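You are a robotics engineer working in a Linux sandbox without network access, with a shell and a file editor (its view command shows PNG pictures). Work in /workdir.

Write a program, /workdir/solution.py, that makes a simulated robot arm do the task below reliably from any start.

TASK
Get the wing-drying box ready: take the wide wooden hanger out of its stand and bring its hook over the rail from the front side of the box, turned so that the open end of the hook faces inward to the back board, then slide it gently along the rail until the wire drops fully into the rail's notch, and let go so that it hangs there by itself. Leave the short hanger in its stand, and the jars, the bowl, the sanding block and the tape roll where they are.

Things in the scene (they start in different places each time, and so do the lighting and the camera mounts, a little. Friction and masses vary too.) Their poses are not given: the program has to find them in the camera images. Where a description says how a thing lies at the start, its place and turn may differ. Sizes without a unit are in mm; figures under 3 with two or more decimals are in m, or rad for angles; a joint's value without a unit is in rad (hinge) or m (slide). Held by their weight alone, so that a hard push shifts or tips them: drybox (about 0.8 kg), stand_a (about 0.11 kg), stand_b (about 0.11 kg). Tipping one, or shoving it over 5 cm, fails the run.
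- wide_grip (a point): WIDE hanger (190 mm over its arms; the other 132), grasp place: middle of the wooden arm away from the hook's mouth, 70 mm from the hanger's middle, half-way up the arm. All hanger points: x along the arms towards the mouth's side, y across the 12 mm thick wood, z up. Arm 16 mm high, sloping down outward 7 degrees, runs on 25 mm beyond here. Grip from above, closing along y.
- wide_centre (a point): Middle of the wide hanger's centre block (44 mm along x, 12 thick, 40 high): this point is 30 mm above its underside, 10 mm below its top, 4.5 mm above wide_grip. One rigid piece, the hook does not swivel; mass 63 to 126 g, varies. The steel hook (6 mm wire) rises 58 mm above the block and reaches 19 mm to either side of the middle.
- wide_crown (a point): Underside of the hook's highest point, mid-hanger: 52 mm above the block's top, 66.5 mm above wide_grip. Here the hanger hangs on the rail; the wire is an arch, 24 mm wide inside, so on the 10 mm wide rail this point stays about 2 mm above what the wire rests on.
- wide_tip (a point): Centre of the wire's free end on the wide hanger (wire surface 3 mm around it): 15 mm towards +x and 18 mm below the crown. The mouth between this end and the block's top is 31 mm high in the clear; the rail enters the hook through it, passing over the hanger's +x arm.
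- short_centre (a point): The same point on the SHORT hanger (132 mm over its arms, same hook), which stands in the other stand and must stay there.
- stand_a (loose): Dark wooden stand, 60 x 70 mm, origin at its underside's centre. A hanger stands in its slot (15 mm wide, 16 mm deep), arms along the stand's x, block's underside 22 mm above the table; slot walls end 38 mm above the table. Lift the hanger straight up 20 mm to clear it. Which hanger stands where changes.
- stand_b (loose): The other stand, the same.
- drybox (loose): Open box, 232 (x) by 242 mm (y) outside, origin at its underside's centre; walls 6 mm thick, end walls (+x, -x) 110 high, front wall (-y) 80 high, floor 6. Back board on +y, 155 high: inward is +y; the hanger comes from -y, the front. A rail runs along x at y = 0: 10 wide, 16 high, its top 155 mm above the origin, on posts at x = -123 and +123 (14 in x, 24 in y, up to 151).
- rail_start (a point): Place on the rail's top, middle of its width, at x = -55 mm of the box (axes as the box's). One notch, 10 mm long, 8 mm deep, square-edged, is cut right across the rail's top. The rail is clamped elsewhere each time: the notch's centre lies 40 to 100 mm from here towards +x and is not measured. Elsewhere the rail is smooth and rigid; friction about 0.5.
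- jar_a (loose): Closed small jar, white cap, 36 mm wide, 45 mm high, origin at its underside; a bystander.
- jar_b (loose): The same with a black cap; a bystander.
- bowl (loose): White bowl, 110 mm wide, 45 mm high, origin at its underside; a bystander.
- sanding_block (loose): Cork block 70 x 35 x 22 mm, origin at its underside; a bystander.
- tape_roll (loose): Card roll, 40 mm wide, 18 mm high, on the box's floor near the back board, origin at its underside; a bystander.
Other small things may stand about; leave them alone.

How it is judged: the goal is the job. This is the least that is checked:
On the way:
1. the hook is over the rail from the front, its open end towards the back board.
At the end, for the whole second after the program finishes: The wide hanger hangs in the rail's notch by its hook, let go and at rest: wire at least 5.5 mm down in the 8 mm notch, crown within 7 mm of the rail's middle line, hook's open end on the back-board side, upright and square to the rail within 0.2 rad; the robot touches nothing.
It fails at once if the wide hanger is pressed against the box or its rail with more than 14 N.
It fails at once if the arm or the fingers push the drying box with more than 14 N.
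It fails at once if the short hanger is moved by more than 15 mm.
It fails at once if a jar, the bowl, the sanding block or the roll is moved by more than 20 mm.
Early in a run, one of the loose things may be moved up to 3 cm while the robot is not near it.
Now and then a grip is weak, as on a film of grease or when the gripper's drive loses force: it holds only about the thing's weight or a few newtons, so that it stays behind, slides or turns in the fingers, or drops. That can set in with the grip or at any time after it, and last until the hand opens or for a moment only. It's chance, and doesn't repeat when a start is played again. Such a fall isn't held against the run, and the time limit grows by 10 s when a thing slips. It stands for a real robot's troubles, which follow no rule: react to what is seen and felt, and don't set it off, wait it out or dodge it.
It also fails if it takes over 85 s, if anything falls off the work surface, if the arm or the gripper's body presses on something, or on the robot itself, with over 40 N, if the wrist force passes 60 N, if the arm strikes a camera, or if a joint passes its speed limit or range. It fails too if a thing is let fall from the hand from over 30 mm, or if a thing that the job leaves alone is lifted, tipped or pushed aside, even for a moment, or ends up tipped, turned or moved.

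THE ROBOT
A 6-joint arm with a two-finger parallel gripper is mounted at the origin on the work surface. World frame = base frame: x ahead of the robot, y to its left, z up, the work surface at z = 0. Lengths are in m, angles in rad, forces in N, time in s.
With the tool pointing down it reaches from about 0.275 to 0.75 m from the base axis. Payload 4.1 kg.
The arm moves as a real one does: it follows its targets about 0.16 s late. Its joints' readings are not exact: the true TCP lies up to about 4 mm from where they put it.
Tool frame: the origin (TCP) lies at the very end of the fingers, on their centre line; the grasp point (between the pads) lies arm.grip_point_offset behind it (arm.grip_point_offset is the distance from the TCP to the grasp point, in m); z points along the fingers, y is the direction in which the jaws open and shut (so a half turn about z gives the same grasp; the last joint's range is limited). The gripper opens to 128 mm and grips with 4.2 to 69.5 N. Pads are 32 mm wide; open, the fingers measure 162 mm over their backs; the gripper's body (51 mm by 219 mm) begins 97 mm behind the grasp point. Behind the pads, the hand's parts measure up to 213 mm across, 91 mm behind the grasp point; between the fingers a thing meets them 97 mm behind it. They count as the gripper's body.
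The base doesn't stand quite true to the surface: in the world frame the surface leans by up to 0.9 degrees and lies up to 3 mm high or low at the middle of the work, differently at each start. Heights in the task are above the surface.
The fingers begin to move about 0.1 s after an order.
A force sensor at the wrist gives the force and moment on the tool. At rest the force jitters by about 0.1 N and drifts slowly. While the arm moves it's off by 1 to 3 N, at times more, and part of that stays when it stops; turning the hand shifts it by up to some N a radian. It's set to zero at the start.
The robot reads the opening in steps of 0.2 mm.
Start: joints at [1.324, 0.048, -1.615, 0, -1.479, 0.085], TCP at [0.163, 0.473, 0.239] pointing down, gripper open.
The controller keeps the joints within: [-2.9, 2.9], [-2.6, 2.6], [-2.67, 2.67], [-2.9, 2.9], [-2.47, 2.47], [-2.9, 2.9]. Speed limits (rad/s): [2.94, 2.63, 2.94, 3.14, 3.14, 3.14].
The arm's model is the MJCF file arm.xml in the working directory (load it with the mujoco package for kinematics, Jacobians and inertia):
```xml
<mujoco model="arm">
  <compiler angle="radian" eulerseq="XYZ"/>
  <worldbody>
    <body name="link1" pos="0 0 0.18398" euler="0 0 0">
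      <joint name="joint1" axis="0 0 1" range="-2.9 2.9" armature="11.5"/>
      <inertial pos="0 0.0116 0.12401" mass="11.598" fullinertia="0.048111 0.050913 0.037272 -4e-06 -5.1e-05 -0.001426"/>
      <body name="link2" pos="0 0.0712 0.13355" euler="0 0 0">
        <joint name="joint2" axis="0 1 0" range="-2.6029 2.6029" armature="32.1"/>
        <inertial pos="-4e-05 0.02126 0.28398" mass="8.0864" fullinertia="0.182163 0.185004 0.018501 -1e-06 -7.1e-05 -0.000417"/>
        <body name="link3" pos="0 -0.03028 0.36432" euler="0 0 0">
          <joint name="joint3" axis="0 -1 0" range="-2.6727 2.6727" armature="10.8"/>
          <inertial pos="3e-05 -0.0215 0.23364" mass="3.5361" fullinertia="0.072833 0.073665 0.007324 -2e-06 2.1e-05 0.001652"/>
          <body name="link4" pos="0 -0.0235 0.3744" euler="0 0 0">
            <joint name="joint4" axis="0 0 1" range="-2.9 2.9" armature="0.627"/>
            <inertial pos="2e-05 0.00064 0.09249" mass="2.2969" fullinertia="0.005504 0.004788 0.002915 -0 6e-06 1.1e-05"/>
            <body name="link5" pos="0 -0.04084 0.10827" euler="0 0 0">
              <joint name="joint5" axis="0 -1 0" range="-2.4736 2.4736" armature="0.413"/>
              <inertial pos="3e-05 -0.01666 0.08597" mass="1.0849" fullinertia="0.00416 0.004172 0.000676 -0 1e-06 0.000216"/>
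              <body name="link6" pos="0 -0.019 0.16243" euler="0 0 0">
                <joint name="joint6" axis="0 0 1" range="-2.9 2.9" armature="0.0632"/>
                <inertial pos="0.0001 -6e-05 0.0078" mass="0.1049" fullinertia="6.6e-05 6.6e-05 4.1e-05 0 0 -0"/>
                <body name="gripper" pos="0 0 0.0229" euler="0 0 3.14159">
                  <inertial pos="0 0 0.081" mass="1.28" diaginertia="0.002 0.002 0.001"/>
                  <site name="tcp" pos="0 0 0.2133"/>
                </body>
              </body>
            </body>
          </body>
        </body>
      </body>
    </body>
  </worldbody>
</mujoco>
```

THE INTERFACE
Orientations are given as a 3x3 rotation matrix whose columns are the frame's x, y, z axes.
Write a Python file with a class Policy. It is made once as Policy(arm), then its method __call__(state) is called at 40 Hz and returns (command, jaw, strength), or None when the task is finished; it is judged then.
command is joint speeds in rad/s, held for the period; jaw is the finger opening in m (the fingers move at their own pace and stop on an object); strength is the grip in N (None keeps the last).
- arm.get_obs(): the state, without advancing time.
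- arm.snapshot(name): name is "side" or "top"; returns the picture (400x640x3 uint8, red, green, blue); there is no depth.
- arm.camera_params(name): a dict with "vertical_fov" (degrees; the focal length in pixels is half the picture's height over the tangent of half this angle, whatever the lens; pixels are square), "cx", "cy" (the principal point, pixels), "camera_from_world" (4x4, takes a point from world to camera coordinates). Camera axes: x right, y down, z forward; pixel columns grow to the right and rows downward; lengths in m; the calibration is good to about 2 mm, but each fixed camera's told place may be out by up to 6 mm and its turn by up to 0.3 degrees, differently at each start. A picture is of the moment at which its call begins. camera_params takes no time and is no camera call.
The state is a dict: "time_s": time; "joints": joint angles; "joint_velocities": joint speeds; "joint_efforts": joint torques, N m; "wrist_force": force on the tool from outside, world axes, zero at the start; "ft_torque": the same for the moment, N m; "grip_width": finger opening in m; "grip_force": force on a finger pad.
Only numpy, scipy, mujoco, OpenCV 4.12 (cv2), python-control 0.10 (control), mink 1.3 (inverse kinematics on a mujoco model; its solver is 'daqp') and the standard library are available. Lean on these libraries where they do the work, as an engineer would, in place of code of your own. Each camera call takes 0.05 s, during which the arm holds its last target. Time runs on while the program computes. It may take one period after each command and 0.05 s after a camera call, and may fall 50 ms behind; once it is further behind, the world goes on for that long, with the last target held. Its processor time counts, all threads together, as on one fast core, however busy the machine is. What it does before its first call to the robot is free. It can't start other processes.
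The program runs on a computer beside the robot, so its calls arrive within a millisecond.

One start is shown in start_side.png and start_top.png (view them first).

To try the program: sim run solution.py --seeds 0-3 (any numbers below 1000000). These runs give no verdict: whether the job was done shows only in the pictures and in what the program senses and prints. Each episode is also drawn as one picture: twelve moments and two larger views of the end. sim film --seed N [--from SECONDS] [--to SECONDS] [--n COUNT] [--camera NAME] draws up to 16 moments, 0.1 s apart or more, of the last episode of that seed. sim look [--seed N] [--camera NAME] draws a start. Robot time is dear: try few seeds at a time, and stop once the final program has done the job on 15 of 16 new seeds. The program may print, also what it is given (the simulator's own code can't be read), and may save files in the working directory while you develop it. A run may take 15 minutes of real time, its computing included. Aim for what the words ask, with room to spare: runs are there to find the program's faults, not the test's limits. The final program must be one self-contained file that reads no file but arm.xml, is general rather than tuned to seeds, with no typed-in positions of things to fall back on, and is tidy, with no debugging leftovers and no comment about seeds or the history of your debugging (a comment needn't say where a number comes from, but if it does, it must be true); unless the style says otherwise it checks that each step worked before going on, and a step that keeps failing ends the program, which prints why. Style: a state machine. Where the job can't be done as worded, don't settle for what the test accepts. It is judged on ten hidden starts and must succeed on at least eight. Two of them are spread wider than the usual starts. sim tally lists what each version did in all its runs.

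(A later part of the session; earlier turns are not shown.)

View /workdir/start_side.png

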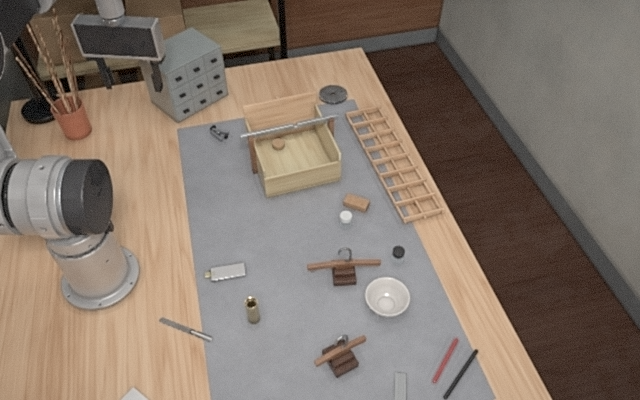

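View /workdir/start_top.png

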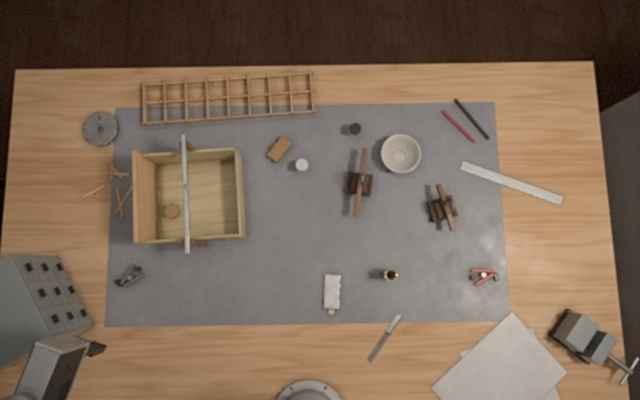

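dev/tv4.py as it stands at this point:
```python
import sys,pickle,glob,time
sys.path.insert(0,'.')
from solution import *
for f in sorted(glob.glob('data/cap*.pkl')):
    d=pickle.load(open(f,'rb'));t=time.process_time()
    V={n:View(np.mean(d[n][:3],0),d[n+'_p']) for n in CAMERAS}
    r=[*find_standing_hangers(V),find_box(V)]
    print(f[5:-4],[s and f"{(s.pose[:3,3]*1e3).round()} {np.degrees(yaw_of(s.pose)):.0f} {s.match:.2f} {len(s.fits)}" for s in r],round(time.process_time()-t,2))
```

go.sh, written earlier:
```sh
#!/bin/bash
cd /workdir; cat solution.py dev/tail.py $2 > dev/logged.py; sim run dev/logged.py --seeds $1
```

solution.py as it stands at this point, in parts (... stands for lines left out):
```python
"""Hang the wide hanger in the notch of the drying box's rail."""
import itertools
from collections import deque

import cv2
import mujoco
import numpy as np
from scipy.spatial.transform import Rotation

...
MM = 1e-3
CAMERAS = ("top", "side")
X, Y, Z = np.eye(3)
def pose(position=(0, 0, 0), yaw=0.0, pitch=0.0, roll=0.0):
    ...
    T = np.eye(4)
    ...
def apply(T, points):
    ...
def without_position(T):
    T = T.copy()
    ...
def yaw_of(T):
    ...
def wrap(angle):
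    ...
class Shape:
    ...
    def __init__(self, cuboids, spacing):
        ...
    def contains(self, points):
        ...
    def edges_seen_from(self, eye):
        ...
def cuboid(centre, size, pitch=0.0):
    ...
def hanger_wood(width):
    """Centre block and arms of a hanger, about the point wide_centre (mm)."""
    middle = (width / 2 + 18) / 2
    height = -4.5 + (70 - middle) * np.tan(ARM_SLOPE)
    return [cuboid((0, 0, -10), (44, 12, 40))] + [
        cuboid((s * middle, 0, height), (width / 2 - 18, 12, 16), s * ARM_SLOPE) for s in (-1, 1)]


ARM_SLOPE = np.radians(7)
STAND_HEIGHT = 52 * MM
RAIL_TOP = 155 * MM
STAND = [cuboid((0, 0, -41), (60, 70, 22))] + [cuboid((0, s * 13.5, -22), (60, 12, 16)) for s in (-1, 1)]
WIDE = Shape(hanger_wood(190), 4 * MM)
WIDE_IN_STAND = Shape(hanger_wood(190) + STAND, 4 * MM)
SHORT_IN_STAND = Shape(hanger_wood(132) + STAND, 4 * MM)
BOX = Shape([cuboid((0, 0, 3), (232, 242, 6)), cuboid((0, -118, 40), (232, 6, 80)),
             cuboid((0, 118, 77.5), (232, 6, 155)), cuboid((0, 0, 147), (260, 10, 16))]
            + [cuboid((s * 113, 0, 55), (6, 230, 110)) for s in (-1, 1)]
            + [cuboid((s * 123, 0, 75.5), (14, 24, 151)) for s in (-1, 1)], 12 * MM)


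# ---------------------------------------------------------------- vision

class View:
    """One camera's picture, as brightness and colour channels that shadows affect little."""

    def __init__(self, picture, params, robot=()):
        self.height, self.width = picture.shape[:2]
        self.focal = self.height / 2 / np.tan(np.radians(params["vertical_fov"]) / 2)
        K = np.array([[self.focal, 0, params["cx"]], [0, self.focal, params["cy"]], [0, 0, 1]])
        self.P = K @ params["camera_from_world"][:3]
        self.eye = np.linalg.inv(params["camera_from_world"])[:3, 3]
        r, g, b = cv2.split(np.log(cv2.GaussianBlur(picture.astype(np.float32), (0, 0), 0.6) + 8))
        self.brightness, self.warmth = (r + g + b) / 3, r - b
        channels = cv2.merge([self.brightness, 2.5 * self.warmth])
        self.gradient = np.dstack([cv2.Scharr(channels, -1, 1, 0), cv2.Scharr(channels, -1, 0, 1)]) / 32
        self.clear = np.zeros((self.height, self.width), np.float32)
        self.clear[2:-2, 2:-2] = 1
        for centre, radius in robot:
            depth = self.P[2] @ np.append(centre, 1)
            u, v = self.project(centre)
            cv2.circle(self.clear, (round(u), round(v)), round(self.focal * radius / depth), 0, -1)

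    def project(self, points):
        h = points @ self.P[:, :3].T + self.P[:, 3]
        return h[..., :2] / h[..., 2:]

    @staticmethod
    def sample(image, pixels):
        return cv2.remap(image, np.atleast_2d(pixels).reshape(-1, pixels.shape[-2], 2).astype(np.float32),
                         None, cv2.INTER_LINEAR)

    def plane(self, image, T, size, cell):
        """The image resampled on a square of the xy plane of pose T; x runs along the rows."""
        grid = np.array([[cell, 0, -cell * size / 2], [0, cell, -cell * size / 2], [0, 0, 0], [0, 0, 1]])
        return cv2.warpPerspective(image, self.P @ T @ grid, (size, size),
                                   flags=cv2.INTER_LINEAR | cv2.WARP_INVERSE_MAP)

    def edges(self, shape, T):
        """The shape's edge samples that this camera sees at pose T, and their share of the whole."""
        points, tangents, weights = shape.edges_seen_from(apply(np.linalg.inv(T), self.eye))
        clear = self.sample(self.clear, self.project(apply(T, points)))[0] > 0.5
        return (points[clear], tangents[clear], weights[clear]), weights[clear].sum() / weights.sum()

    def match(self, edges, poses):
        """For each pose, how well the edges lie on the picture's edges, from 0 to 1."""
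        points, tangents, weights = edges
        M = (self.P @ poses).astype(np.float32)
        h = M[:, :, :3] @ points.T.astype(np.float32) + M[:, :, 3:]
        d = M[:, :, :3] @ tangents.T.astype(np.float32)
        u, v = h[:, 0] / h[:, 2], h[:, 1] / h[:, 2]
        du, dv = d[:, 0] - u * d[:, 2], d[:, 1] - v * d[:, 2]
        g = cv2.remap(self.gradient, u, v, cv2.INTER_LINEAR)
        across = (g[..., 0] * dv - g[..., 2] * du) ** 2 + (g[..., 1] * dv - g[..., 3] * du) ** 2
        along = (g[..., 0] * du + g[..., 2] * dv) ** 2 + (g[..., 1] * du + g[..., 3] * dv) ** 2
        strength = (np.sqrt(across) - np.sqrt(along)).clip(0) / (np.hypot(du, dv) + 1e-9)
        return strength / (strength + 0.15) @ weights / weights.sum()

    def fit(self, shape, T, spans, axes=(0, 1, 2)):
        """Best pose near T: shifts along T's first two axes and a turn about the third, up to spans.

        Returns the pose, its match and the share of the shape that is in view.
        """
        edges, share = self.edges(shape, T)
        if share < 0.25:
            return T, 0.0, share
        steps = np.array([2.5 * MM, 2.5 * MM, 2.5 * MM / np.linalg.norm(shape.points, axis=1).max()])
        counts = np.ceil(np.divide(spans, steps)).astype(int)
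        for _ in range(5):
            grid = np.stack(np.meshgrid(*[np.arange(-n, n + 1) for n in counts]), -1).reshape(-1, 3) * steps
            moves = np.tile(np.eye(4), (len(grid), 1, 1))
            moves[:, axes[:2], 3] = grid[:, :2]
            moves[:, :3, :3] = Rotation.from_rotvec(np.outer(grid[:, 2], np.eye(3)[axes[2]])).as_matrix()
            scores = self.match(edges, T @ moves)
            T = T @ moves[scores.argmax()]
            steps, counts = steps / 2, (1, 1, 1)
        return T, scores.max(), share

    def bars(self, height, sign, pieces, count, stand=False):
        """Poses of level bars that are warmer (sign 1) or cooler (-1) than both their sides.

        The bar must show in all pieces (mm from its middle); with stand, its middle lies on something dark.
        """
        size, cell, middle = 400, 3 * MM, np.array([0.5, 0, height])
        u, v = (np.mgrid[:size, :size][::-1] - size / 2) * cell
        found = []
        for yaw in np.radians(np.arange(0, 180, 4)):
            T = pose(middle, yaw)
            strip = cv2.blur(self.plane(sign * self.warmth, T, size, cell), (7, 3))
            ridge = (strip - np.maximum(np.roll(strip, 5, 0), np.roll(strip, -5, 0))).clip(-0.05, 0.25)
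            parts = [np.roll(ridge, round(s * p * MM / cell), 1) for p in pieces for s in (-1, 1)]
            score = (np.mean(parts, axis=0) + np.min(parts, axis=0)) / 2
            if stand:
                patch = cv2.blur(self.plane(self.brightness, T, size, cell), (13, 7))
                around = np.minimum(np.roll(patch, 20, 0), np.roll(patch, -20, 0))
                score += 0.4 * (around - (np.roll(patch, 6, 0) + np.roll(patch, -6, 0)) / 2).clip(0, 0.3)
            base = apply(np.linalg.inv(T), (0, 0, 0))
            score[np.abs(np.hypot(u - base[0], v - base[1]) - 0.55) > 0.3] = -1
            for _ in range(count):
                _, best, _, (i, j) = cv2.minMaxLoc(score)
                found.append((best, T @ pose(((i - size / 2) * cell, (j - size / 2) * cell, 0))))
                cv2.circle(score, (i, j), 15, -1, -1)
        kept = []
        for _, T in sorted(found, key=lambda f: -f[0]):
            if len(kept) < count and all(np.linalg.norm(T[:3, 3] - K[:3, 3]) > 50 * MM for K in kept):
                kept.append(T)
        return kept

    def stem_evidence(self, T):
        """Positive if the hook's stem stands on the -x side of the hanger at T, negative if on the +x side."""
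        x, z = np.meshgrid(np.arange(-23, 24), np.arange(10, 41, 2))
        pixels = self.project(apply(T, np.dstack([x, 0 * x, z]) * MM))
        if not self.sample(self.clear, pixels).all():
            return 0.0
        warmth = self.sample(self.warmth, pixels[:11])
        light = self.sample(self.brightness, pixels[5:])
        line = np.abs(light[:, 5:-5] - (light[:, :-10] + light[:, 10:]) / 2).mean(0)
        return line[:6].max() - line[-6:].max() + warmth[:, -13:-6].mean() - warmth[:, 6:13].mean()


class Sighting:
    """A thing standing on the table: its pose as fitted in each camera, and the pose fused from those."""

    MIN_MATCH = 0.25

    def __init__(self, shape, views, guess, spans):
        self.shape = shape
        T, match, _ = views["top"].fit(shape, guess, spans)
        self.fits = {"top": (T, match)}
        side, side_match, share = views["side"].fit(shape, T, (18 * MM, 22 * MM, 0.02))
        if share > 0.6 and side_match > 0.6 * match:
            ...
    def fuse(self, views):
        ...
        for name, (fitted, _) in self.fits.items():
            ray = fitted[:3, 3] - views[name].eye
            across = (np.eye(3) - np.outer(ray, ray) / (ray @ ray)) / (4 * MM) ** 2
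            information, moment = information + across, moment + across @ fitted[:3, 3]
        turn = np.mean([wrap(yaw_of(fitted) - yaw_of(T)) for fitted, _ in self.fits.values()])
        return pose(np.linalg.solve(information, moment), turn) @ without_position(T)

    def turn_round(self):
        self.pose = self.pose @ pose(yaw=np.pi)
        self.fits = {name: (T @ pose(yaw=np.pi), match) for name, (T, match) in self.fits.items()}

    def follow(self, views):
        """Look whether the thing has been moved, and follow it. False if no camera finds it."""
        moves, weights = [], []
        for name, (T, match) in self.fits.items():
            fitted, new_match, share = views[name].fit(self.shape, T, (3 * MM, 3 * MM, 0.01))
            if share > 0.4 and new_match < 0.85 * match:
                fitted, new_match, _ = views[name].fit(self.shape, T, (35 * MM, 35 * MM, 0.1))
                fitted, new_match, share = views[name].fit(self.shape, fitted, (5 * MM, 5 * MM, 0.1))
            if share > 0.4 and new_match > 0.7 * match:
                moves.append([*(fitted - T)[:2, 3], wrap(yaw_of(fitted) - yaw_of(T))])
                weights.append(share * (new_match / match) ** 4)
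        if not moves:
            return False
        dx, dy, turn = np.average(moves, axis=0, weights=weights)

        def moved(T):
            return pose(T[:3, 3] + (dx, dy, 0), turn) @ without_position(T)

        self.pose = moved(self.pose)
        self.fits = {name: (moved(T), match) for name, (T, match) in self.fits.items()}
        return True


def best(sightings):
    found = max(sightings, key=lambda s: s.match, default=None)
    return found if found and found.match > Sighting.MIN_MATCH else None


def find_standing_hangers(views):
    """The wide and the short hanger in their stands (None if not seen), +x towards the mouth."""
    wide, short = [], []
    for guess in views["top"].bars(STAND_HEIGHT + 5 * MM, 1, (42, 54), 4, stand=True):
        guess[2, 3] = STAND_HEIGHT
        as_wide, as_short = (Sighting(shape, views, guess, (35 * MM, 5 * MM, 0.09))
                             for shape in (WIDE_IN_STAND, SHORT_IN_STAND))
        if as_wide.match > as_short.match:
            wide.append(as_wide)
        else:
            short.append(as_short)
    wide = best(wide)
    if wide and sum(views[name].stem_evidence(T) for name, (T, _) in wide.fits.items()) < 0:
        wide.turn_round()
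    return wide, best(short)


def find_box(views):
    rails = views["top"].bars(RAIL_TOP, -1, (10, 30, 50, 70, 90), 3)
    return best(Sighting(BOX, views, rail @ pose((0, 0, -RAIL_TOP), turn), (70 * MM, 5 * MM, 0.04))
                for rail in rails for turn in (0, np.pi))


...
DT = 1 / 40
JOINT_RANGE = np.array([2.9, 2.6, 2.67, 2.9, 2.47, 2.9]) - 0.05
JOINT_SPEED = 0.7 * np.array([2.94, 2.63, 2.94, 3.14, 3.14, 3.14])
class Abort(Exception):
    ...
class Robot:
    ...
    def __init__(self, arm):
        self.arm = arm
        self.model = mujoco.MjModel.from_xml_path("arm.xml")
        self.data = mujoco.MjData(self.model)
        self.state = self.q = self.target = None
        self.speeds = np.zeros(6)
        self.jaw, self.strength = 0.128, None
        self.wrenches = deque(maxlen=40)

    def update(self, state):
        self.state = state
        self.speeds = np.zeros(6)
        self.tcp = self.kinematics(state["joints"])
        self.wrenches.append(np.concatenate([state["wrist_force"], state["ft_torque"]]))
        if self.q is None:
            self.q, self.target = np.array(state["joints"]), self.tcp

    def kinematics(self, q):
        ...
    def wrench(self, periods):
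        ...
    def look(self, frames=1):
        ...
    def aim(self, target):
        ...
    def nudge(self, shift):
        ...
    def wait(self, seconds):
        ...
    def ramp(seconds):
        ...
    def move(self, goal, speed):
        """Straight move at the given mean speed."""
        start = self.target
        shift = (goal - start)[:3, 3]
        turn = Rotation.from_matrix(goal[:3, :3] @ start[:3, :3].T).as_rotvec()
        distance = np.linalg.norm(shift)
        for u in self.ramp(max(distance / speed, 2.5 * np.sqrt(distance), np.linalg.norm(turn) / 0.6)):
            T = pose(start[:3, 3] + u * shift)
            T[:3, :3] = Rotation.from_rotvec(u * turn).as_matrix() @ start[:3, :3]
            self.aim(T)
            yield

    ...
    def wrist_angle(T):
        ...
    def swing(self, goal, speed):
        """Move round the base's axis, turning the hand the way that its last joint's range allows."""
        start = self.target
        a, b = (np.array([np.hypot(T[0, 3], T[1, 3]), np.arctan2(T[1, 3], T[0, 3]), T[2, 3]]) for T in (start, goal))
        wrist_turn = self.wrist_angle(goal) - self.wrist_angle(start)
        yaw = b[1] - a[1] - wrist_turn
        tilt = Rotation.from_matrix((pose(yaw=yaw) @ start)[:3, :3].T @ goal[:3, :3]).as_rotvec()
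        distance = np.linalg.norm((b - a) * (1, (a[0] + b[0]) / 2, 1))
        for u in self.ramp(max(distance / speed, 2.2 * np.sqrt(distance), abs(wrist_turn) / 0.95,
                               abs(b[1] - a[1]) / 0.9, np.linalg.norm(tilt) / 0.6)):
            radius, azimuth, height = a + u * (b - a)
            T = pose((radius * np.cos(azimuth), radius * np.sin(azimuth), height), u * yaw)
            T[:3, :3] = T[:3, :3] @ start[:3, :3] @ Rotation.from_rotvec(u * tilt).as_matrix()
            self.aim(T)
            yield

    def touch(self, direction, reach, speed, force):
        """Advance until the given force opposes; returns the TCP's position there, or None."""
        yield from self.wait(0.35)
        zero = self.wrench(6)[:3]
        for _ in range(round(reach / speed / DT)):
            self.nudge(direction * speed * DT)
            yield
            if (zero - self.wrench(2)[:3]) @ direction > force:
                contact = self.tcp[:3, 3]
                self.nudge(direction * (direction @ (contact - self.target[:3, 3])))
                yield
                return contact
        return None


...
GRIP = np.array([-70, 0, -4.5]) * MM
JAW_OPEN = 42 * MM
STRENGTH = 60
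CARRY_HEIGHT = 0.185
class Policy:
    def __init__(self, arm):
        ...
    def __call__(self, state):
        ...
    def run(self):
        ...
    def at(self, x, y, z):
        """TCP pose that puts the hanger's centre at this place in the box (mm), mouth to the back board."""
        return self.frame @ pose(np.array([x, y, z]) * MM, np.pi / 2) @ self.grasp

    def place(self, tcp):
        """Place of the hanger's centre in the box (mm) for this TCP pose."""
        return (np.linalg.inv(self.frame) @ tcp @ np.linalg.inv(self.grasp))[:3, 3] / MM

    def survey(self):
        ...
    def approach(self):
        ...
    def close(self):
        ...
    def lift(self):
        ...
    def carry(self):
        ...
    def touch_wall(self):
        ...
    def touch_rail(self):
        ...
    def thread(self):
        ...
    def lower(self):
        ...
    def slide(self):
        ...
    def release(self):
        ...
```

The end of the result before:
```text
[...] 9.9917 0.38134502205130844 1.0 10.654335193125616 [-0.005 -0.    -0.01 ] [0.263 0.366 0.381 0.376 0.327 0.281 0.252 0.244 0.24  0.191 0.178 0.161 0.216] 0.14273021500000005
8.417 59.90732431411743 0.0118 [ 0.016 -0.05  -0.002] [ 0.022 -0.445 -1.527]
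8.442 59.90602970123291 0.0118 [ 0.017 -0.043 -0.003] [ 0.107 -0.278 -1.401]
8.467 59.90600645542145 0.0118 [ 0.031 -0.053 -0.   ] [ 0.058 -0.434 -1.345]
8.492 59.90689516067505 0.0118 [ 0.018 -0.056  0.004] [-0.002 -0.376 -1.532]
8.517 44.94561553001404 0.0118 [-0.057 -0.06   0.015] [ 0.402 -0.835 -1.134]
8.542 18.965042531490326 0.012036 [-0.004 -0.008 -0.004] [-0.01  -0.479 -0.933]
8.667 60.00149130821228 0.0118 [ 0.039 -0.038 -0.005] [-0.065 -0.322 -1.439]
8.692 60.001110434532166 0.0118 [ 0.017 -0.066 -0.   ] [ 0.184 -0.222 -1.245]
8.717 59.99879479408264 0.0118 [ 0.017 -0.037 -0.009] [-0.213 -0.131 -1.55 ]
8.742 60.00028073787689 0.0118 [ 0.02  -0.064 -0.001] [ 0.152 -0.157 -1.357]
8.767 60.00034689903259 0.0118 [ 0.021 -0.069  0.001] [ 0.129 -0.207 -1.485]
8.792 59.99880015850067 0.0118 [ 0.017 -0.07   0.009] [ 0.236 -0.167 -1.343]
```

```bash
cd /workdir; python - <<'E'
s=open('dev/vis.py').read()
a=s.index('    wide, short = [], []\n');b=s.index('def find_box')
s=s[:a]+'''    guesses = [pose((*T[:2, 3], STAND_HEIGHT), yaw_of(T))
               for T in views["top"].bars(STAND_HEIGHT + 5 * MM, 1, (42, 54), 4, stand=True)]
    wide, short = [], []
    for spans in ((30 * MM, 5 * MM, 0.07), (35 * MM, 20 * MM, 0.4)):
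        for guess in guesses:
            as_wide, as_short = (Sighting(shape, views, guess, spans) for shape in (WIDE_IN_STAND, SHORT_IN_STAND))
            if as_wide.match > as_short.match:
                wide.append(as_wide)
            else:
                short.append(as_short)
            if best(wide, 0.33) and best(short, 0.33):
                return best(wide).facing_mouth(views), best(short)
    return best(wide) and best(wide).facing_mouth(views), best(short)


'''+s[b:]
s=s.replace('''def best(sightings):
    found = max(sightings, key=lambda s: s.match, default=None)
    return found if found and found.match > Sighting.MIN_MATCH else None''','''def best(sightings, least_match=0.27):
    return max((s for s in sightings if s.match > least_match), key=lambda s: s.match, default=None)''').replace("    MIN_MATCH = 0.25\n\n","")
a=s.index('    def turn_round');b=s.index('    def follow')
s=s[:a]+'''    def facing_mouth(self, views):
        """Turn a hanger's pose so that its +x is the side of the hook's mouth."""
        if sum(views[name].stem_evidence(T) for name, (T, _) in self.fits.items()) < 0:
            self.pose = self.pose @ pose(yaw=np.pi)
            self.fits = {name: (T @ pose(yaw=np.pi), match) for name, (T, match) in self.fits.items()}
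        return self

'''+s[b:]
s+='''

def segment_gap(points, T, half):
    """Level distance from points to the rectangle of the given half sizes about pose T."""
    local = apply(np.linalg.inv(T), points)[..., :2]
    return np.linalg.norm((np.abs(local) - half).clip(0), axis=-1)


def find_free_place(view, tall_things, near):
    """A pose on the bare table with room for the wide hanger and the hand, preferably near the given point."""
    size, cell = 300, 4 * MM
    plane = pose((0.5, 0, 0))
    busy = view.plane(np.where(view.clear > 0, np.linalg.norm(view.gradient, axis=2), 1), plane, size, cell)
    room = cv2.distanceTransform((busy < 0.05).astype(np.uint8), cv2.DIST_L2, 5) * cell
    options = []
    for radius, azimuth, turn in itertools.product(np.arange(0.32, 0.62, 0.02), np.arange(-0.9, 0.5, 0.04),
                                                   (-0.5, 0, 0.5)):
        T = pose(yaw=azimuth) @ pose((radius, 0, 0), np.pi + turn - azimuth)
        line = apply(T, np.outer(np.linspace(-0.11, 0.11, 9), X))
        i, j = ((line - plane[:3, 3])[:, :2] / cell + size / 2).astype(int).T
        clearance = min(room[j, i].min(), 60 * MM,
                        *(segment_gap(line, thing, half).min() - 80 * MM for thing, half in tall_things))
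        options.append((clearance - 0.05 * np.linalg.norm(T[:2, 3] - near[:2]), clearance, T))
    _, clearance, T = max(options, key=lambda option: option[0])
    return T if clearance > 20 * MM else None
'''
s=s.replace('segment_gap','gap_to')
open('dev/vis.py','w').write(s)

c=open('dev/ctl.py').read()
c=c[:c.index('    def touch(')]
c=c.replace('2.5 * np.sqrt(distance)','3.5 * np.sqrt(distance)').replace('2.2 * np.sqrt(distance)','2.8 * np.sqrt(distance)')
c=c.replace('''    def update(self, state):
        self.state = state
        self.speeds = np.zeros(6)
''','''    def update(self, state):
        self.state = state
        self.last_speeds, self.speeds = self.speeds, np.zeros(6)
''').replace("        self.speeds = np.zeros(6)\n        self.jaw","        self.speeds = self.last_speeds = np.zeros(6)\n        self.jaw")
c+='''    def brake(self):
        for speeds in np.linspace(self.last_speeds, 0, 6)[1:]:
            self.aim(self.kinematics(self.q + speeds * DT))
            yield

    def touch(self, direction, reach, speed, force=1.2):
        """Advance until the given force opposes; returns the TCP's pose there, or None."""
        yield from self.wait(0.3)
        zero = self.wrench(5)[:3]
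        for _ in range(round(reach / speed / DT)):
            self.nudge(direction * speed * DT)
            yield
            if (zero - self.wrench(2)[:3]) @ direction > force:
                contact = self.tcp
                self.nudge(direction * (direction @ (contact - self.target)[:3, 3]))
                yield
                return contact
        return None

    def move_jaw(self, opening):
        """Bring the fingers slowly to the given opening."""
        start = self.state["grip_width"]
        for self.jaw in np.linspace(start, opening, 2 + round(abs(opening - start) / 0.05 / DT)):
            yield
        yield from self.wait(0.3)
'''
open('dev/ctl.py','w').write(c)
E
cat > dev/job.py <<'E'


# ---------------------------------------------------------------- job

JAW_OPEN = 42 * MM
JAW_LOOSE = 19 * MM        # free of the wood, yet keeping it from falling over
FIRM, LIGHT = 40, 8        # grips (N); in the light one the hanger can be pivoted
CARRY_HEIGHT = 0.18        # of the grip: the hanger clears the short hanger's hook
DANGLE_HEIGHT = 0.30       # the same for a hanger that has swung down
LARGEST_TILT = np.radians(22)
SLIDE_LOAD = 1.6           # N on the rail
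MAX_VISITS = 4

# Places of the hanger's centre in the box's frame (mm).
OVER_WALL_Y, ON_WALL_Z = -120, 110       # block above, and resting on, the front wall
AT_RAIL_Y, AT_RAIL_Z = -100, 154.5       # tip of the arm against the rail's front
MOUTH_Z = 121.5                          # rail midway in the hook's mouth
HOOKED_Y = -12                           # beyond this the hook's open end has passed the rail's middle
ON_RAIL_Z = 95
SLIDE_START_X, SLIDE_END_X = -42, 65     # to either side of every place that the notch can have


def arm_point(x):
    """Point on the middle line of the hanger's gripped arm."""
    return np.array([x, 0, -4.5 * MM + (x + 70 * MM) * np.tan(ARM_SLOPE)])


class Slip(Exception):
    """The hanger may have moved in the fingers."""


class Policy:
    """State machine. Each state is a generator method that returns the next state."""

    def __init__(self, arm):
        self.robot = Robot(arm)
        self.pad_offset = arm.grip_point_offset
        self.wide = self.short = self.box = self.table_view = None
        self.frame = None           # the box's pose as the held hanger feels it
        self.hand_turn = 0.0        # which of the two equal ways round the hand grips
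        self.grip_x = -70 * MM      # where along the hanger the pads are
        self.pitch = 0.0            # how far the hanger has turned in the fingers
        self.holding = False
        self.in_free_air = False
        self.slips = 0              # since the fingers last closed
        self.doubted_height = False
        self.step = self.survey
        self.machine = self.run()

    def __call__(self, state):
        self.robot.update(state)
        if next(self.machine, "finished") == "finished":
            return None
        return self.robot.speeds, self.robot.jaw, self.robot.strength

    def run(self):
        visits = Counter()
        while self.step:
            visits[self.step] += 1
            try:
                if visits[self.step] > MAX_VISITS:
                    raise Abort("this step keeps failing")
                self.step = yield from self.watched(self.step())
            except Slip as reason:
                print(f"{self.robot.state['time_s']:.1f} s, {self.step.__name__}: {reason}")
                self.step = self.recovery_from(self.step)
                self.slips += 1
                self.holding = self.in_free_air = False
            except Abort as reason:
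                print(f"gave up in {self.step.__name__}: {reason}")
                return

    def watched(self, state):
        """Run a state, checking the hold on the hanger in every period."""
        robot = self.robot
        while True:
            try:
                next(state)
            except StopIteration as finished:
                return finished.value
            yield
            if self.holding and not self.grip_is_firm():
                raise Slip("the grip has gone weak")
            if self.in_free_air and np.linalg.norm((robot.wrenches[-1] - robot.wrenches[-2])[3:]) > 0.05:
                raise Slip("felt a jolt")

    def recovery_from(self, state):
        if state in (self.close, self.unseat):
            return self.put_back
        if state in (self.touch_wall, self.touch_rail, self.thread, self.lower, self.slide, self.seat,
                     self.regrip_on_rail):
            return self.regrip_on_rail if self.place(self.robot.tcp)[1] > HOOKED_Y else self.back_out
        return self.rescue

    # ------------------------------------------------------------ helpers

    def grip_is_firm(self):
        return self.has_hanger() and self.robot.state["grip_force"] > 0.7 * FIRM

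    def has_hanger(self):
        return 9 * MM < self.robot.state["grip_width"] < 15 * MM

    @property
    def grasp(self):
        """Pose of the TCP in the hanger's frame."""
        return (pose(arm_point(self.grip_x), pitch=-self.pitch)
                @ pose(-Z * self.pad_offset, self.hand_turn, roll=np.pi))

    def upright_hand(self, grip, heading):
        """TCP pose, pointing down, with the pads at grip and the hanger's plane along heading."""
        return pose(grip - Z * self.pad_offset, heading + self.hand_turn, roll=np.pi)

    def at(self, x, y, z):
        """TCP pose that puts the hanger's centre at this place in the box (mm), mouth to the back board."""
        return self.frame @ pose(np.array([x, y, z]) * MM, np.pi / 2) @ self.grasp

    def place(self, tcp):
        """Place of the hanger's centre in the box (mm) for this TCP pose."""
        return (np.linalg.inv(self.frame) @ tcp @ np.linalg.inv(self.grasp))[:3, 3] / MM

    def lookout(self, height):
        """TCP pose well in front of the box, with the hanger broadside to the side camera."""
        point = apply(self.box.pose, (0, -0.42, 0))
        point *= np.clip(np.hypot(*point[:2]), 0.5, 0.6) / np.hypot(*point[:2])
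        return self.upright_hand(np.array([*point[:2], height]), np.pi)

    def rise_to(self, height, speed=0.15):
        lift = height - self.pad_offset - self.robot.target[2, 3]
        if lift > MM:
            yield from self.robot.move(pose(Z * lift) @ self.robot.target, speed)

    def take_hold(self):
        robot = self.robot
        robot.strength = FIRM
        yield from robot.move_jaw(8 * MM)
        robot.jaw, self.pitch, self.slips = 0, 0.0, 0
        yield from robot.wait(0.1)
        self.holding = True

    def let_go(self, opening):
        self.holding = self.in_free_air = False
        yield from self.robot.move_jaw(opening)

    def measure_hold(self, view):
        """The hanger's turn in the fingers and the pads' place along it, or None if it isn't seen there."""
        tcp = self.robot.tcp
        bias = (self.wide.fits.get("side", [self.wide.pose])[0] - self.wide.pose)[:3, 3]
        pads = pose(bias) @ tcp @ np.linalg.inv(pose(-Z * self.pad_offset, self.hand_turn, roll=np.pi))
        fits = [view.fit(WIDE, pads @ pose(pitch=pitch) @ pose(-arm_point(self.grip_x)), (25 * MM, 20 * MM, 0.1),
                         axes=(0, 2, 1)) for pitch in np.radians(np.arange(-12, 110, 12))]
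        T, match, share = max(fits, key=lambda fit: fit[1])
        held = np.linalg.inv(pads) @ T
        print("hold", np.degrees(np.arctan2(-held[2, 0], held[0, 0])).round(1), np.linalg.inv(held)[:3, 3].round(4), round(match, 2), round(share, 2))  # DEV
        if match < 0.25:
            return None
        return np.arctan2(-held[2, 0], held[0, 0]), np.linalg.inv(held)[0, 3]

    def choose_lane(self):
        """Where along the rail to go in, so that the hand passes wide of the short hanger's hook."""
        hook = apply(self.short.pose, np.outer((-19 * MM, 0, 19 * MM), X))

        def gap(lane):
            return gap_to(hook, self.box.pose @ pose((lane * MM, -0.17, 0)), (25 * MM, 50 * MM)).min()

        return max((SLIDE_START_X, -60, -72, -20, 0, 25, 50, 72), key=lambda lane: min(gap(lane), 30 * MM))

    # ------------------------------------------------------------ states: fetching the hanger

    def survey(self):
        yield
        views = self.robot.look(3)
        self.table_view = views["top"]
        self.wide, self.short = find_standing_hangers(views)
        self.box = find_box(views)
        return self.approach if self.wide and self.short and self.box else self.survey

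    def approach(self):
        robot = self.robot
        self.grip_x, self.pitch = -70 * MM, 0.0
        ends = (self.wide.pose, self.box.pose @ pose(yaw=np.pi / 2))
        self.hand_turn = min((0, np.pi), key=lambda turn: max(
            abs(robot.wrist_angle(T @ pose(yaw=turn))) for T in ends))
        robot.jaw, robot.strength = JAW_OPEN, FIRM
        yield from self.rise_to(0.2)
        yield from robot.swing(pose(Z * 0.17) @ self.wide.pose @ self.grasp, 0.42)
        yield from robot.wait(0.1)
        if not self.wide.follow(robot.look()):
            return self.search
        print("wide", self.wide.pose[:3, 3].round(4), yaw_of(self.wide.pose))  # DEV
        yield from robot.move(pose(Z * 0.03) @ self.wide.pose @ self.grasp, 0.15)
        if (yield from robot.touch(-Z, 0.03, 0.025, force=2.5)) is not None:
            print("the fingers met something on the way down")
            return self.search
        yield from robot.wait(0.3)
        return self.close

    def close(self):
        self.empty_wrench = self.robot.wrench(6)
        self.picked_at = self.robot.target
        yield from self.take_hold()
        return self.unseat

    def unseat(self):
        """Take the hanger's weight while it is still in the slot, and feel that it has come along."""
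        robot = self.robot
        yield from robot.move(pose(Z * 12 * MM) @ robot.target, 0.03)
        yield from robot.wait(0.4)
        across = (robot.tcp @ np.linalg.inv(self.grasp))[:3, 1]
        print("load", (robot.wrench(8) - self.empty_wrench).round(3), (robot.wrench(8) - self.empty_wrench)[3:] @ across)  # DEV
        if (robot.wrench(8) - self.empty_wrench)[3:] @ across < 0.025:
            raise Slip("the hanger's weight is not in the hand")
        return self.lift

    def lift(self):
        yield from self.rise_to(CARRY_HEIGHT, 0.1)
        self.in_free_air = True
        yield from self.robot.swing(self.lookout(CARRY_HEIGHT), 0.25)
        return self.inspect

    def inspect(self):
        """See how the hanger sits in the fingers, and where the box and the short hanger are now."""
        robot = self.robot
        yield from robot.wait(0.3)
        views = robot.look(2)
        hold = self.measure_hold(views["side"])
        if hold is None:
            raise Slip("the hanger is not seen in the hand")
        self.pitch, self.grip_x = hold
        if abs(self.pitch) > LARGEST_TILT or abs(self.grip_x + 65 * MM) > 20 * MM or not self.grip_is_firm() or self.slips > 1:
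            return self.set_down
        self.holding = True
        self.short.follow(views)
        if not self.box.follow(views):
            self.box = find_box(views) or self.box
            return self.inspect
        print("box", self.box.pose[:3, 3].round(4), yaw_of(self.box.pose))  # DEV
        return self.carry

    # ------------------------------------------------------------ states: hanging it

    def carry(self):
        self.frame, self.lane = self.box.pose, self.choose_lane()
        yield
        self.in_free_air = True
        yield from self.robot.swing(self.at(self.lane, OVER_WALL_Y, CARRY_HEIGHT / MM), 0.25)
        return self.touch_wall

    def touch_wall(self):
        """Rest the block on the front wall to learn the hanger's height against the box."""
        robot = self.robot
        yield from robot.move(self.at(self.lane, OVER_WALL_Y, ON_WALL_Z + 17), 0.06)
        self.in_free_air = False
        contact = yield from robot.touch(-Z, 34 * MM, 0.011)
        if contact is None:
            raise Slip("the front wall was not felt")
        error = self.place(contact)[2] - ON_WALL_Z
        print("dz", error, "lane", self.lane)  # DEV
        if error > 11 and not self.doubted_height:
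            self.doubted_height = True
            raise Slip("the front wall was felt too early")
        self.frame = self.frame @ pose(Z * error * MM)
        return self.touch_rail

    def touch_rail(self):
        """Touch the rail's front with the arm's tip to learn the hanger's distance from it."""
        robot = self.robot
        yield from robot.move(self.at(self.lane, AT_RAIL_Y - 17, AT_RAIL_Z), 0.07)
        contact = yield from robot.touch(self.frame[:3, 1], 34 * MM, 0.011)
        if contact is None:
            raise Slip("the rail was not felt")
        print("dy", self.place(contact)[1] - AT_RAIL_Y)  # DEV
        self.frame = self.frame @ pose(Y * (self.place(contact)[1] - AT_RAIL_Y) * MM)
        return self.thread

    def thread(self):
        """Pass the hanger's arm under the rail until the rail is inside the hook."""
        robot = self.robot
        yield from robot.move(self.at(self.lane, AT_RAIL_Y - 7, AT_RAIL_Z), 0.03)
        yield from robot.wait(0.1)
        self.in_free_air = True
        yield from robot.move(self.at(self.lane, AT_RAIL_Y - 7, MOUTH_Z), 0.05)
        yield from robot.move(self.at(self.lane, 0, MOUTH_Z), 0.06)
        yield from robot.move(self.at(SLIDE_START_X, 0, ON_RAIL_Z + 9), 0.05)
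        return self.lower

    def lower(self):
        robot = self.robot
        yield from robot.wait(0.3)
        self.in_free_air = False
        self.free_wrench = robot.wrench(5)
        contact = yield from robot.touch(-Z, 18 * MM, 0.007)
        if contact is None:
            raise Slip("the hook did not come to rest on the rail")
        print("on rail", self.place(contact))  # DEV
        return self.slide

    def rail_force(self):
        """Force of the rail on the hook, in the box's axes."""
        return (self.robot.wrench(3) - self.free_wrench)[:3] @ self.frame[:3, :3]

    def ride(self, forward):
        """One period of moving along the rail (mm/s) with the hook centred and pressed lightly down."""
        _, sideways, load = self.rail_force()
        across = 1.0 * (sideways - np.clip(sideways, -0.3, 0.3))
        up = np.clip(0.9 * (load - SLIDE_LOAD), -4, 4) - 3 * (load < 0.5)
        self.robot.nudge(self.frame[:3, :3] @ (forward, across, up) * MM * DT)

    def slide(self):
        """Slide along the rail; pause wherever the support is lost, so that the wire can sink."""
        robot = self.robot
        track = []
        for _ in range(round(25 / DT)):
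            drag, _, load = self.rail_force()
            self.ride(9 * np.clip((load - 0.4) / 0.7, 0.12, 1) * np.clip(2.2 + drag, -0.3, 1))
            yield
            x, _, z = self.place(robot.tcp)
            track.append((x, z))
            self.rail_z = np.median([height for place, height in track if x - 16 < place < x - 6] or [track[0][1]])
            if z < self.rail_z - 4:
                return self.seat
            if x > SLIDE_END_X:
                break
        raise Slip("the notch was not felt")

    def seat(self):
        """Feel the notch's far side and its floor, and leave the wire in its middle."""
        robot = self.robot
        along = self.frame[:3, 0]
        yield from robot.move(pose(Z * 0.5 * MM) @ robot.target, 0.01)
        if (yield from robot.touch(along, 9 * MM, 0.005, force=0.9)) is None:
            raise Slip("the notch's far side was not felt")
        print("far side", self.place(robot.tcp))  # DEV
        yield from robot.move(pose(-along * 2 * MM) @ robot.target, 0.01)
        floor = yield from robot.touch(-Z, 8 * MM, 0.004)
        if floor is None or self.rail_z - self.place(floor)[2] < 6.3:
            raise Slip("the wire is not fully down in the notch")
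        self.hung = self.box.pose @ pose((self.place(floor)[0] * MM, 0, (ON_RAIL_Z - 8) * MM), np.pi / 2)
        print(f"the wire is {self.rail_z - self.place(floor)[2]:.1f} mm down in the notch")
        yield from robot.wait(0.3)
        return self.release

    def release(self):
        robot = self.robot
        yield from self.let_go(JAW_OPEN)
        yield from self.rise_to(0.23)
        yield from robot.swing(self.lookout(0.25), 0.35)
        return self.verify

    def verify(self):
        yield from self.robot.wait(1.0)
        view = self.robot.look(3)["top"]
        bias = (self.box.fits["top"][0] - self.box.pose)[:3, 3]
        expected = pose(bias) @ self.hung
        T, match, share = view.fit(WIDE, expected, (10 * MM, 15 * MM, 0.25))
        print("verify", (np.linalg.inv(expected) @ T)[:3, 3].round(4), wrap(yaw_of(T) - yaw_of(expected)), match, share)  # DEV
        if match < 0.15 or abs(wrap(yaw_of(T) - yaw_of(expected))) > 0.2:
            raise Abort("the hanger is not seen hanging square in the notch")
        print("the hanger hangs in the notch")

    # ------------------------------------------------------------ states: after a slip

    def put_back(self):
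        """The hanger has not left its stand: let it down, let go and start again."""
        yield from self.robot.move(self.picked_at, 0.03)
        yield from self.robot.wait(0.2)
        yield from self.let_go(JAW_OPEN)
        return self.approach

    def rescue(self):
        """Take whatever is still held high enough to clear everything, for another inspection."""
        robot = self.robot
        yield from robot.brake()
        yield from robot.wait(0.3)
        if self.has_hanger():
            yield from self.rise_to(DANGLE_HEIGHT, 0.12)
        if self.has_hanger():
            yield from robot.swing(self.lookout(DANGLE_HEIGHT), 0.2)
        return self.inspect if self.has_hanger() else self.search

    def back_out(self):
        """Withdraw from under the rail, gripping lightly so that the hanger gives way to the box."""
        robot = self.robot
        yield from robot.brake()
        x, y, z = self.place(robot.target)
        if y > AT_RAIL_Y - 6:
            robot.strength = LIGHT
            yield from robot.move(self.at(x, min(y, -40), z), 0.05)
            yield from robot.move(self.at(x, min(y, -65), max(z, MOUTH_Z + 22)), 0.05)
            yield from robot.move(self.at(x, AT_RAIL_Y - 25, max(z, MOUTH_Z + 22)), 0.05)
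            robot.strength = FIRM
        return self.rescue

    def regrip_on_rail(self):
        """The hook is round the rail: let the hanger hang there, and take it anew."""
        robot = self.robot
        yield from robot.brake()
        x = self.place(robot.target)[0]
        robot.strength = LIGHT
        if not self.has_hanger():
            yield from self.let_go(JAW_OPEN)
        yield from robot.move(self.at(x, 0, ON_RAIL_Z), 0.02)
        yield from self.let_go(JAW_OPEN)
        self.grip_x, self.pitch = -70 * MM, 0.0
        yield from robot.move(self.at(x, 0, ON_RAIL_Z - 3), 0.02)
        yield from robot.wait(1.0)
        yield from self.take_hold()
        yield from robot.move(self.at(x, 0, ON_RAIL_Z + 9), 0.03)
        yield from robot.move(self.at(max(x - 20, SLIDE_START_X) if x < SLIDE_END_X - 5 else SLIDE_START_X, 0, ON_RAIL_Z + 9), 0.05)
        return self.lower

    def set_down(self):
        """Pivot the hanger level on the table, stand it on its block and loosen the fingers."""
        robot = self.robot
        self.holding = self.in_free_air = False
        tall = [(self.box.pose, (0.13, 0.121)), (self.short.pose, (0.02, 0))]
        spot = find_free_place(self.table_view, tall, robot.tcp[:3, 3])
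        if spot is None:
            raise Abort("no room on the table to set the hanger down")
        corners = np.array([(95, 0, -15.6), (22, 0, -30), (-22, 0, -30)]) * MM - arm_point(self.grip_x)

        def resting(pitch):
            turned = apply(pose(pitch=pitch), corners)
            grip = apply(spot, (95 * MM - turned[0, 0], 0, -turned[:, 2].min()))
            return self.upright_hand(grip, yaw_of(spot))

        above = resting(self.pitch)
        above[2, 3] = max(robot.target[2, 3], above[2, 3])
        yield from robot.swing(above, 0.2)
        yield from robot.move(pose(Z * 20 * MM) @ resting(self.pitch), 0.1)
        if not self.has_hanger():
            return self.search
        yield from robot.touch(-Z, 22 * MM, 0.02, force=1.0)
        robot.strength = LIGHT
        offset = (robot.target - resting(self.pitch))[:3, 3] - Z * 2 * MM
        for u in robot.ramp(0.5 + 1.8 * abs(self.pitch)):
            robot.aim(pose((1 - u) * offset) @ resting((1 - u) * self.pitch))
            yield
        yield from robot.wait(0.3)
        if not self.has_hanger():
            return self.search
        yield from self.let_go(JAW_LOOSE)
        self.grip_x, self.pitch = -70 * MM, 0.0
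        yield from robot.move(spot @ pose(Z * 30 * MM) @ self.grasp, 0.03)
        yield from robot.wait(0.3)
        return self.close

    def search(self):
        robot = self.robot
        robot.jaw = JAW_OPEN
        yield from self.rise_to(0.25)
        yield from robot.swing(self.upright_hand(np.array([0.2, 0.42, 0.26]), np.pi / 2 + np.pi), 0.42)
        yield from robot.wait(0.3)
        robot.look(3)
        raise Abort("lost")
E
cat > dev/build.sh <<'E'
cd /workdir; cat dev/vis.py dev/ctl.py dev/job.py | sed 's/from collections import deque/from collections import Counter, deque/' > dev/full.py; grep -v '# DEV$' dev/full.py > solution.py
E
sed -i 's#cat solution.py#sh dev/build.sh; cat dev/full.py#' dev/go.sh; sh dev/build.sh; OMP_NUM_THREADS=1 python dev/tv4.py | cut -c1-160; dev/go.sh 0-2
```

```text
cap00 ['[ 439. -405.   52.] 179 0.46 2', '[431. -87.  52.] 46 0.47 2', '[560. 138.   0.] -11 0.49 2'] 1.06
cap01 ['[547. -27.  49.] -173 0.45 2', '[ 444. -469.   49.] 162 0.34 2', '[584. 303.  -3.] 10 0.41 2'] 0.98
cap02 ['[ 442. -234.   52.] -149 0.43 2', '[ 416. -117.   51.] 48 0.40 2', '[556. 238.  -1.] -5 0.50 2'] 0.96
cap03 ['[570. -83.  53.] -174 0.47 2', '[ 441. -291.   52.] 162 0.46 2', '[592. 245.   1.] -5 0.48 2'] 0.97
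cap04 ['[ 521. -284.   53.] -175 0.47 2', '[ 509. -101.   53.] 34 0.44 2', '[630. 250.   1.] -9 0.49 2'] 0.92
cap05 ['[ 464. -150.   53.] -161 0.41 2', '[ 479. -320.   52.] 50 0.39 2', '[646. 172.   0.] -10 0.42 2'] 0.91
cap06 ['[ 405. -211.   51.] 140 0.44 2', '[ 508. -328.   51.] 162 0.38 2', '[493. 193.  -2.] 7 0.41 2'] 2.08
cap07 ['[ 417. -168.   54.] 154 0.41 2', '[ 548. -306.   53.] 153 0.42 2', '[523. 305.   1.] -3 0.41 2'] 0.79
cap08 ['[ 426. -249.   53.] 164 0.45 2', '[450. -79.  53.] 159 0.43 2', '[578. 211.  -0.] 6 0.43 2'] 0.83
cap09 ['[ 604. -124.   53.] -176 0.43 2', '[ 512. -303.   52.] 21 0.43 2', '[516. 153.   1.] -6 0.48 2'] 0.8
cap10 ['[ 528. -235.   52.] 159 0.45 2', '[ 561. -125.   53.] 6 0.41 2', '[609. 222.  -0.] -7 0.43 2'] 0.82
cap11 ['[ 496. -342.   51.] 141 0.43 2', '[ 552. -219.   52.] 14 0.43 2', '[529. 193.  -0.] -6 0.50 2'] 0.82
cap12 ['[ 429. -461.   52.] 170 0.42 2', '[ 404. -256.   53.] 169 0.39 2', '[393. 276.   0.] -11 0.40 2'] 0.8
cap13 ['[ 553. -305.   54.] -168 0.40 2', '[471. -27.  54.] 157 0.35 2', '[629. 276.   2.] -8 0.40 2'] 0.74
cap14 ['[ 425. -241.   50.] -168 0.42 2', '[ 489. -102.   51.] 17 0.40 2', '[634. 105.  -2.] 9 0.38 2'] 0.69
cap15 ['[ 579. -248.   51.] -160 0.42 2', '[423. -73.  51.] 163 0.40 2', '[464. 154.  -1.] -10 0.41 2'] 0.75
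seed 0: ran (47.0 s, 1.3 s of it while the program computed)
  peaks (forces smoothed over 0.04 s; joint_speed as a share of its limit): {'wrist_N': 9.65, 'joint_speed': 0.6}
  printed:
    [0.0 survey]
    [0.0 approach]
    wide [ 0.4396 -0.4051  0.0517] 3.1252779342587713
    [7.7 close]
    [8.8 unseat]
    load [-0.08  -0.241 -1.094 -0.004 -0.073 -0.007] 0.0733396415324289
    [9.6 lift]
    [11.8 inspect]
    hold -0.8 [-0.0703  0.     -0.0085] 0.52 0.73
    box [5.601e-01 1.381e-01 4.000e-04] -0.19948120003860473
    [12.2 carry]
    [16.8 touch_wall]
    dz 3.457586688446895 lane 0
    [19.5 touch_rail]
    dy -8.087221850088625
    [21.5 thread]
    [25.2 lower]
    on rail [-41.25028409   0.42763441  96.21284125]
    [27.2 slide]
    [34.6 seat]
    far side [17.43816341  1.03089915 92.04130279]
    the wire is 8.0 mm down in the notch
    [38.0 release]
    [44.3 verify]
    verify [-0.0017  0.0011  0.    ] -0.004894415799306273 0.374972525646031 1.0
    the hanger hangs in the notch
    [45.3 end]
    log 090
seed 1: ran (5.13 s, 1.08 s of it while the program computed)
  peaks (forces smoothed over 0.04 s; joint_speed as a share of its limit): {'wrist_N': 2.08, 'joint_speed': 0.59}
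  printed:
    [0.0 survey]
    [0.0 approach]
    gave up in approach: a pose is out of the arm's reach
    log 233
seed 2: ran (12.44 s, 1.07 s of it while the program computed)
  peaks (forces smoothed over 0.04 s; joint_speed as a share of its limit): {'wrist_N': 2.58, 'joint_speed': 0.59}
  printed:
    [0.0 survey]
    [0.0 approach]
    wide [ 0.521  -0.2838  0.053 ] -3.057911972078652
    [7.5 close]
    [8.6 unseat]
    load [ 0.169 -0.3   -1.067  0.01  -0.078 -0.003] 0.07874134247091466
    [9.4 lift]
    gave up in lift: a pose is out of the arm's reach
    log 318
seed 0 drawn, picture: /workdir/pics/film_21_0.png
seed 1 drawn, picture: /workdir/pics/film_21_1.png
seed 2 drawn, picture: /workdir/pics/film_21_2.png
3 run
```

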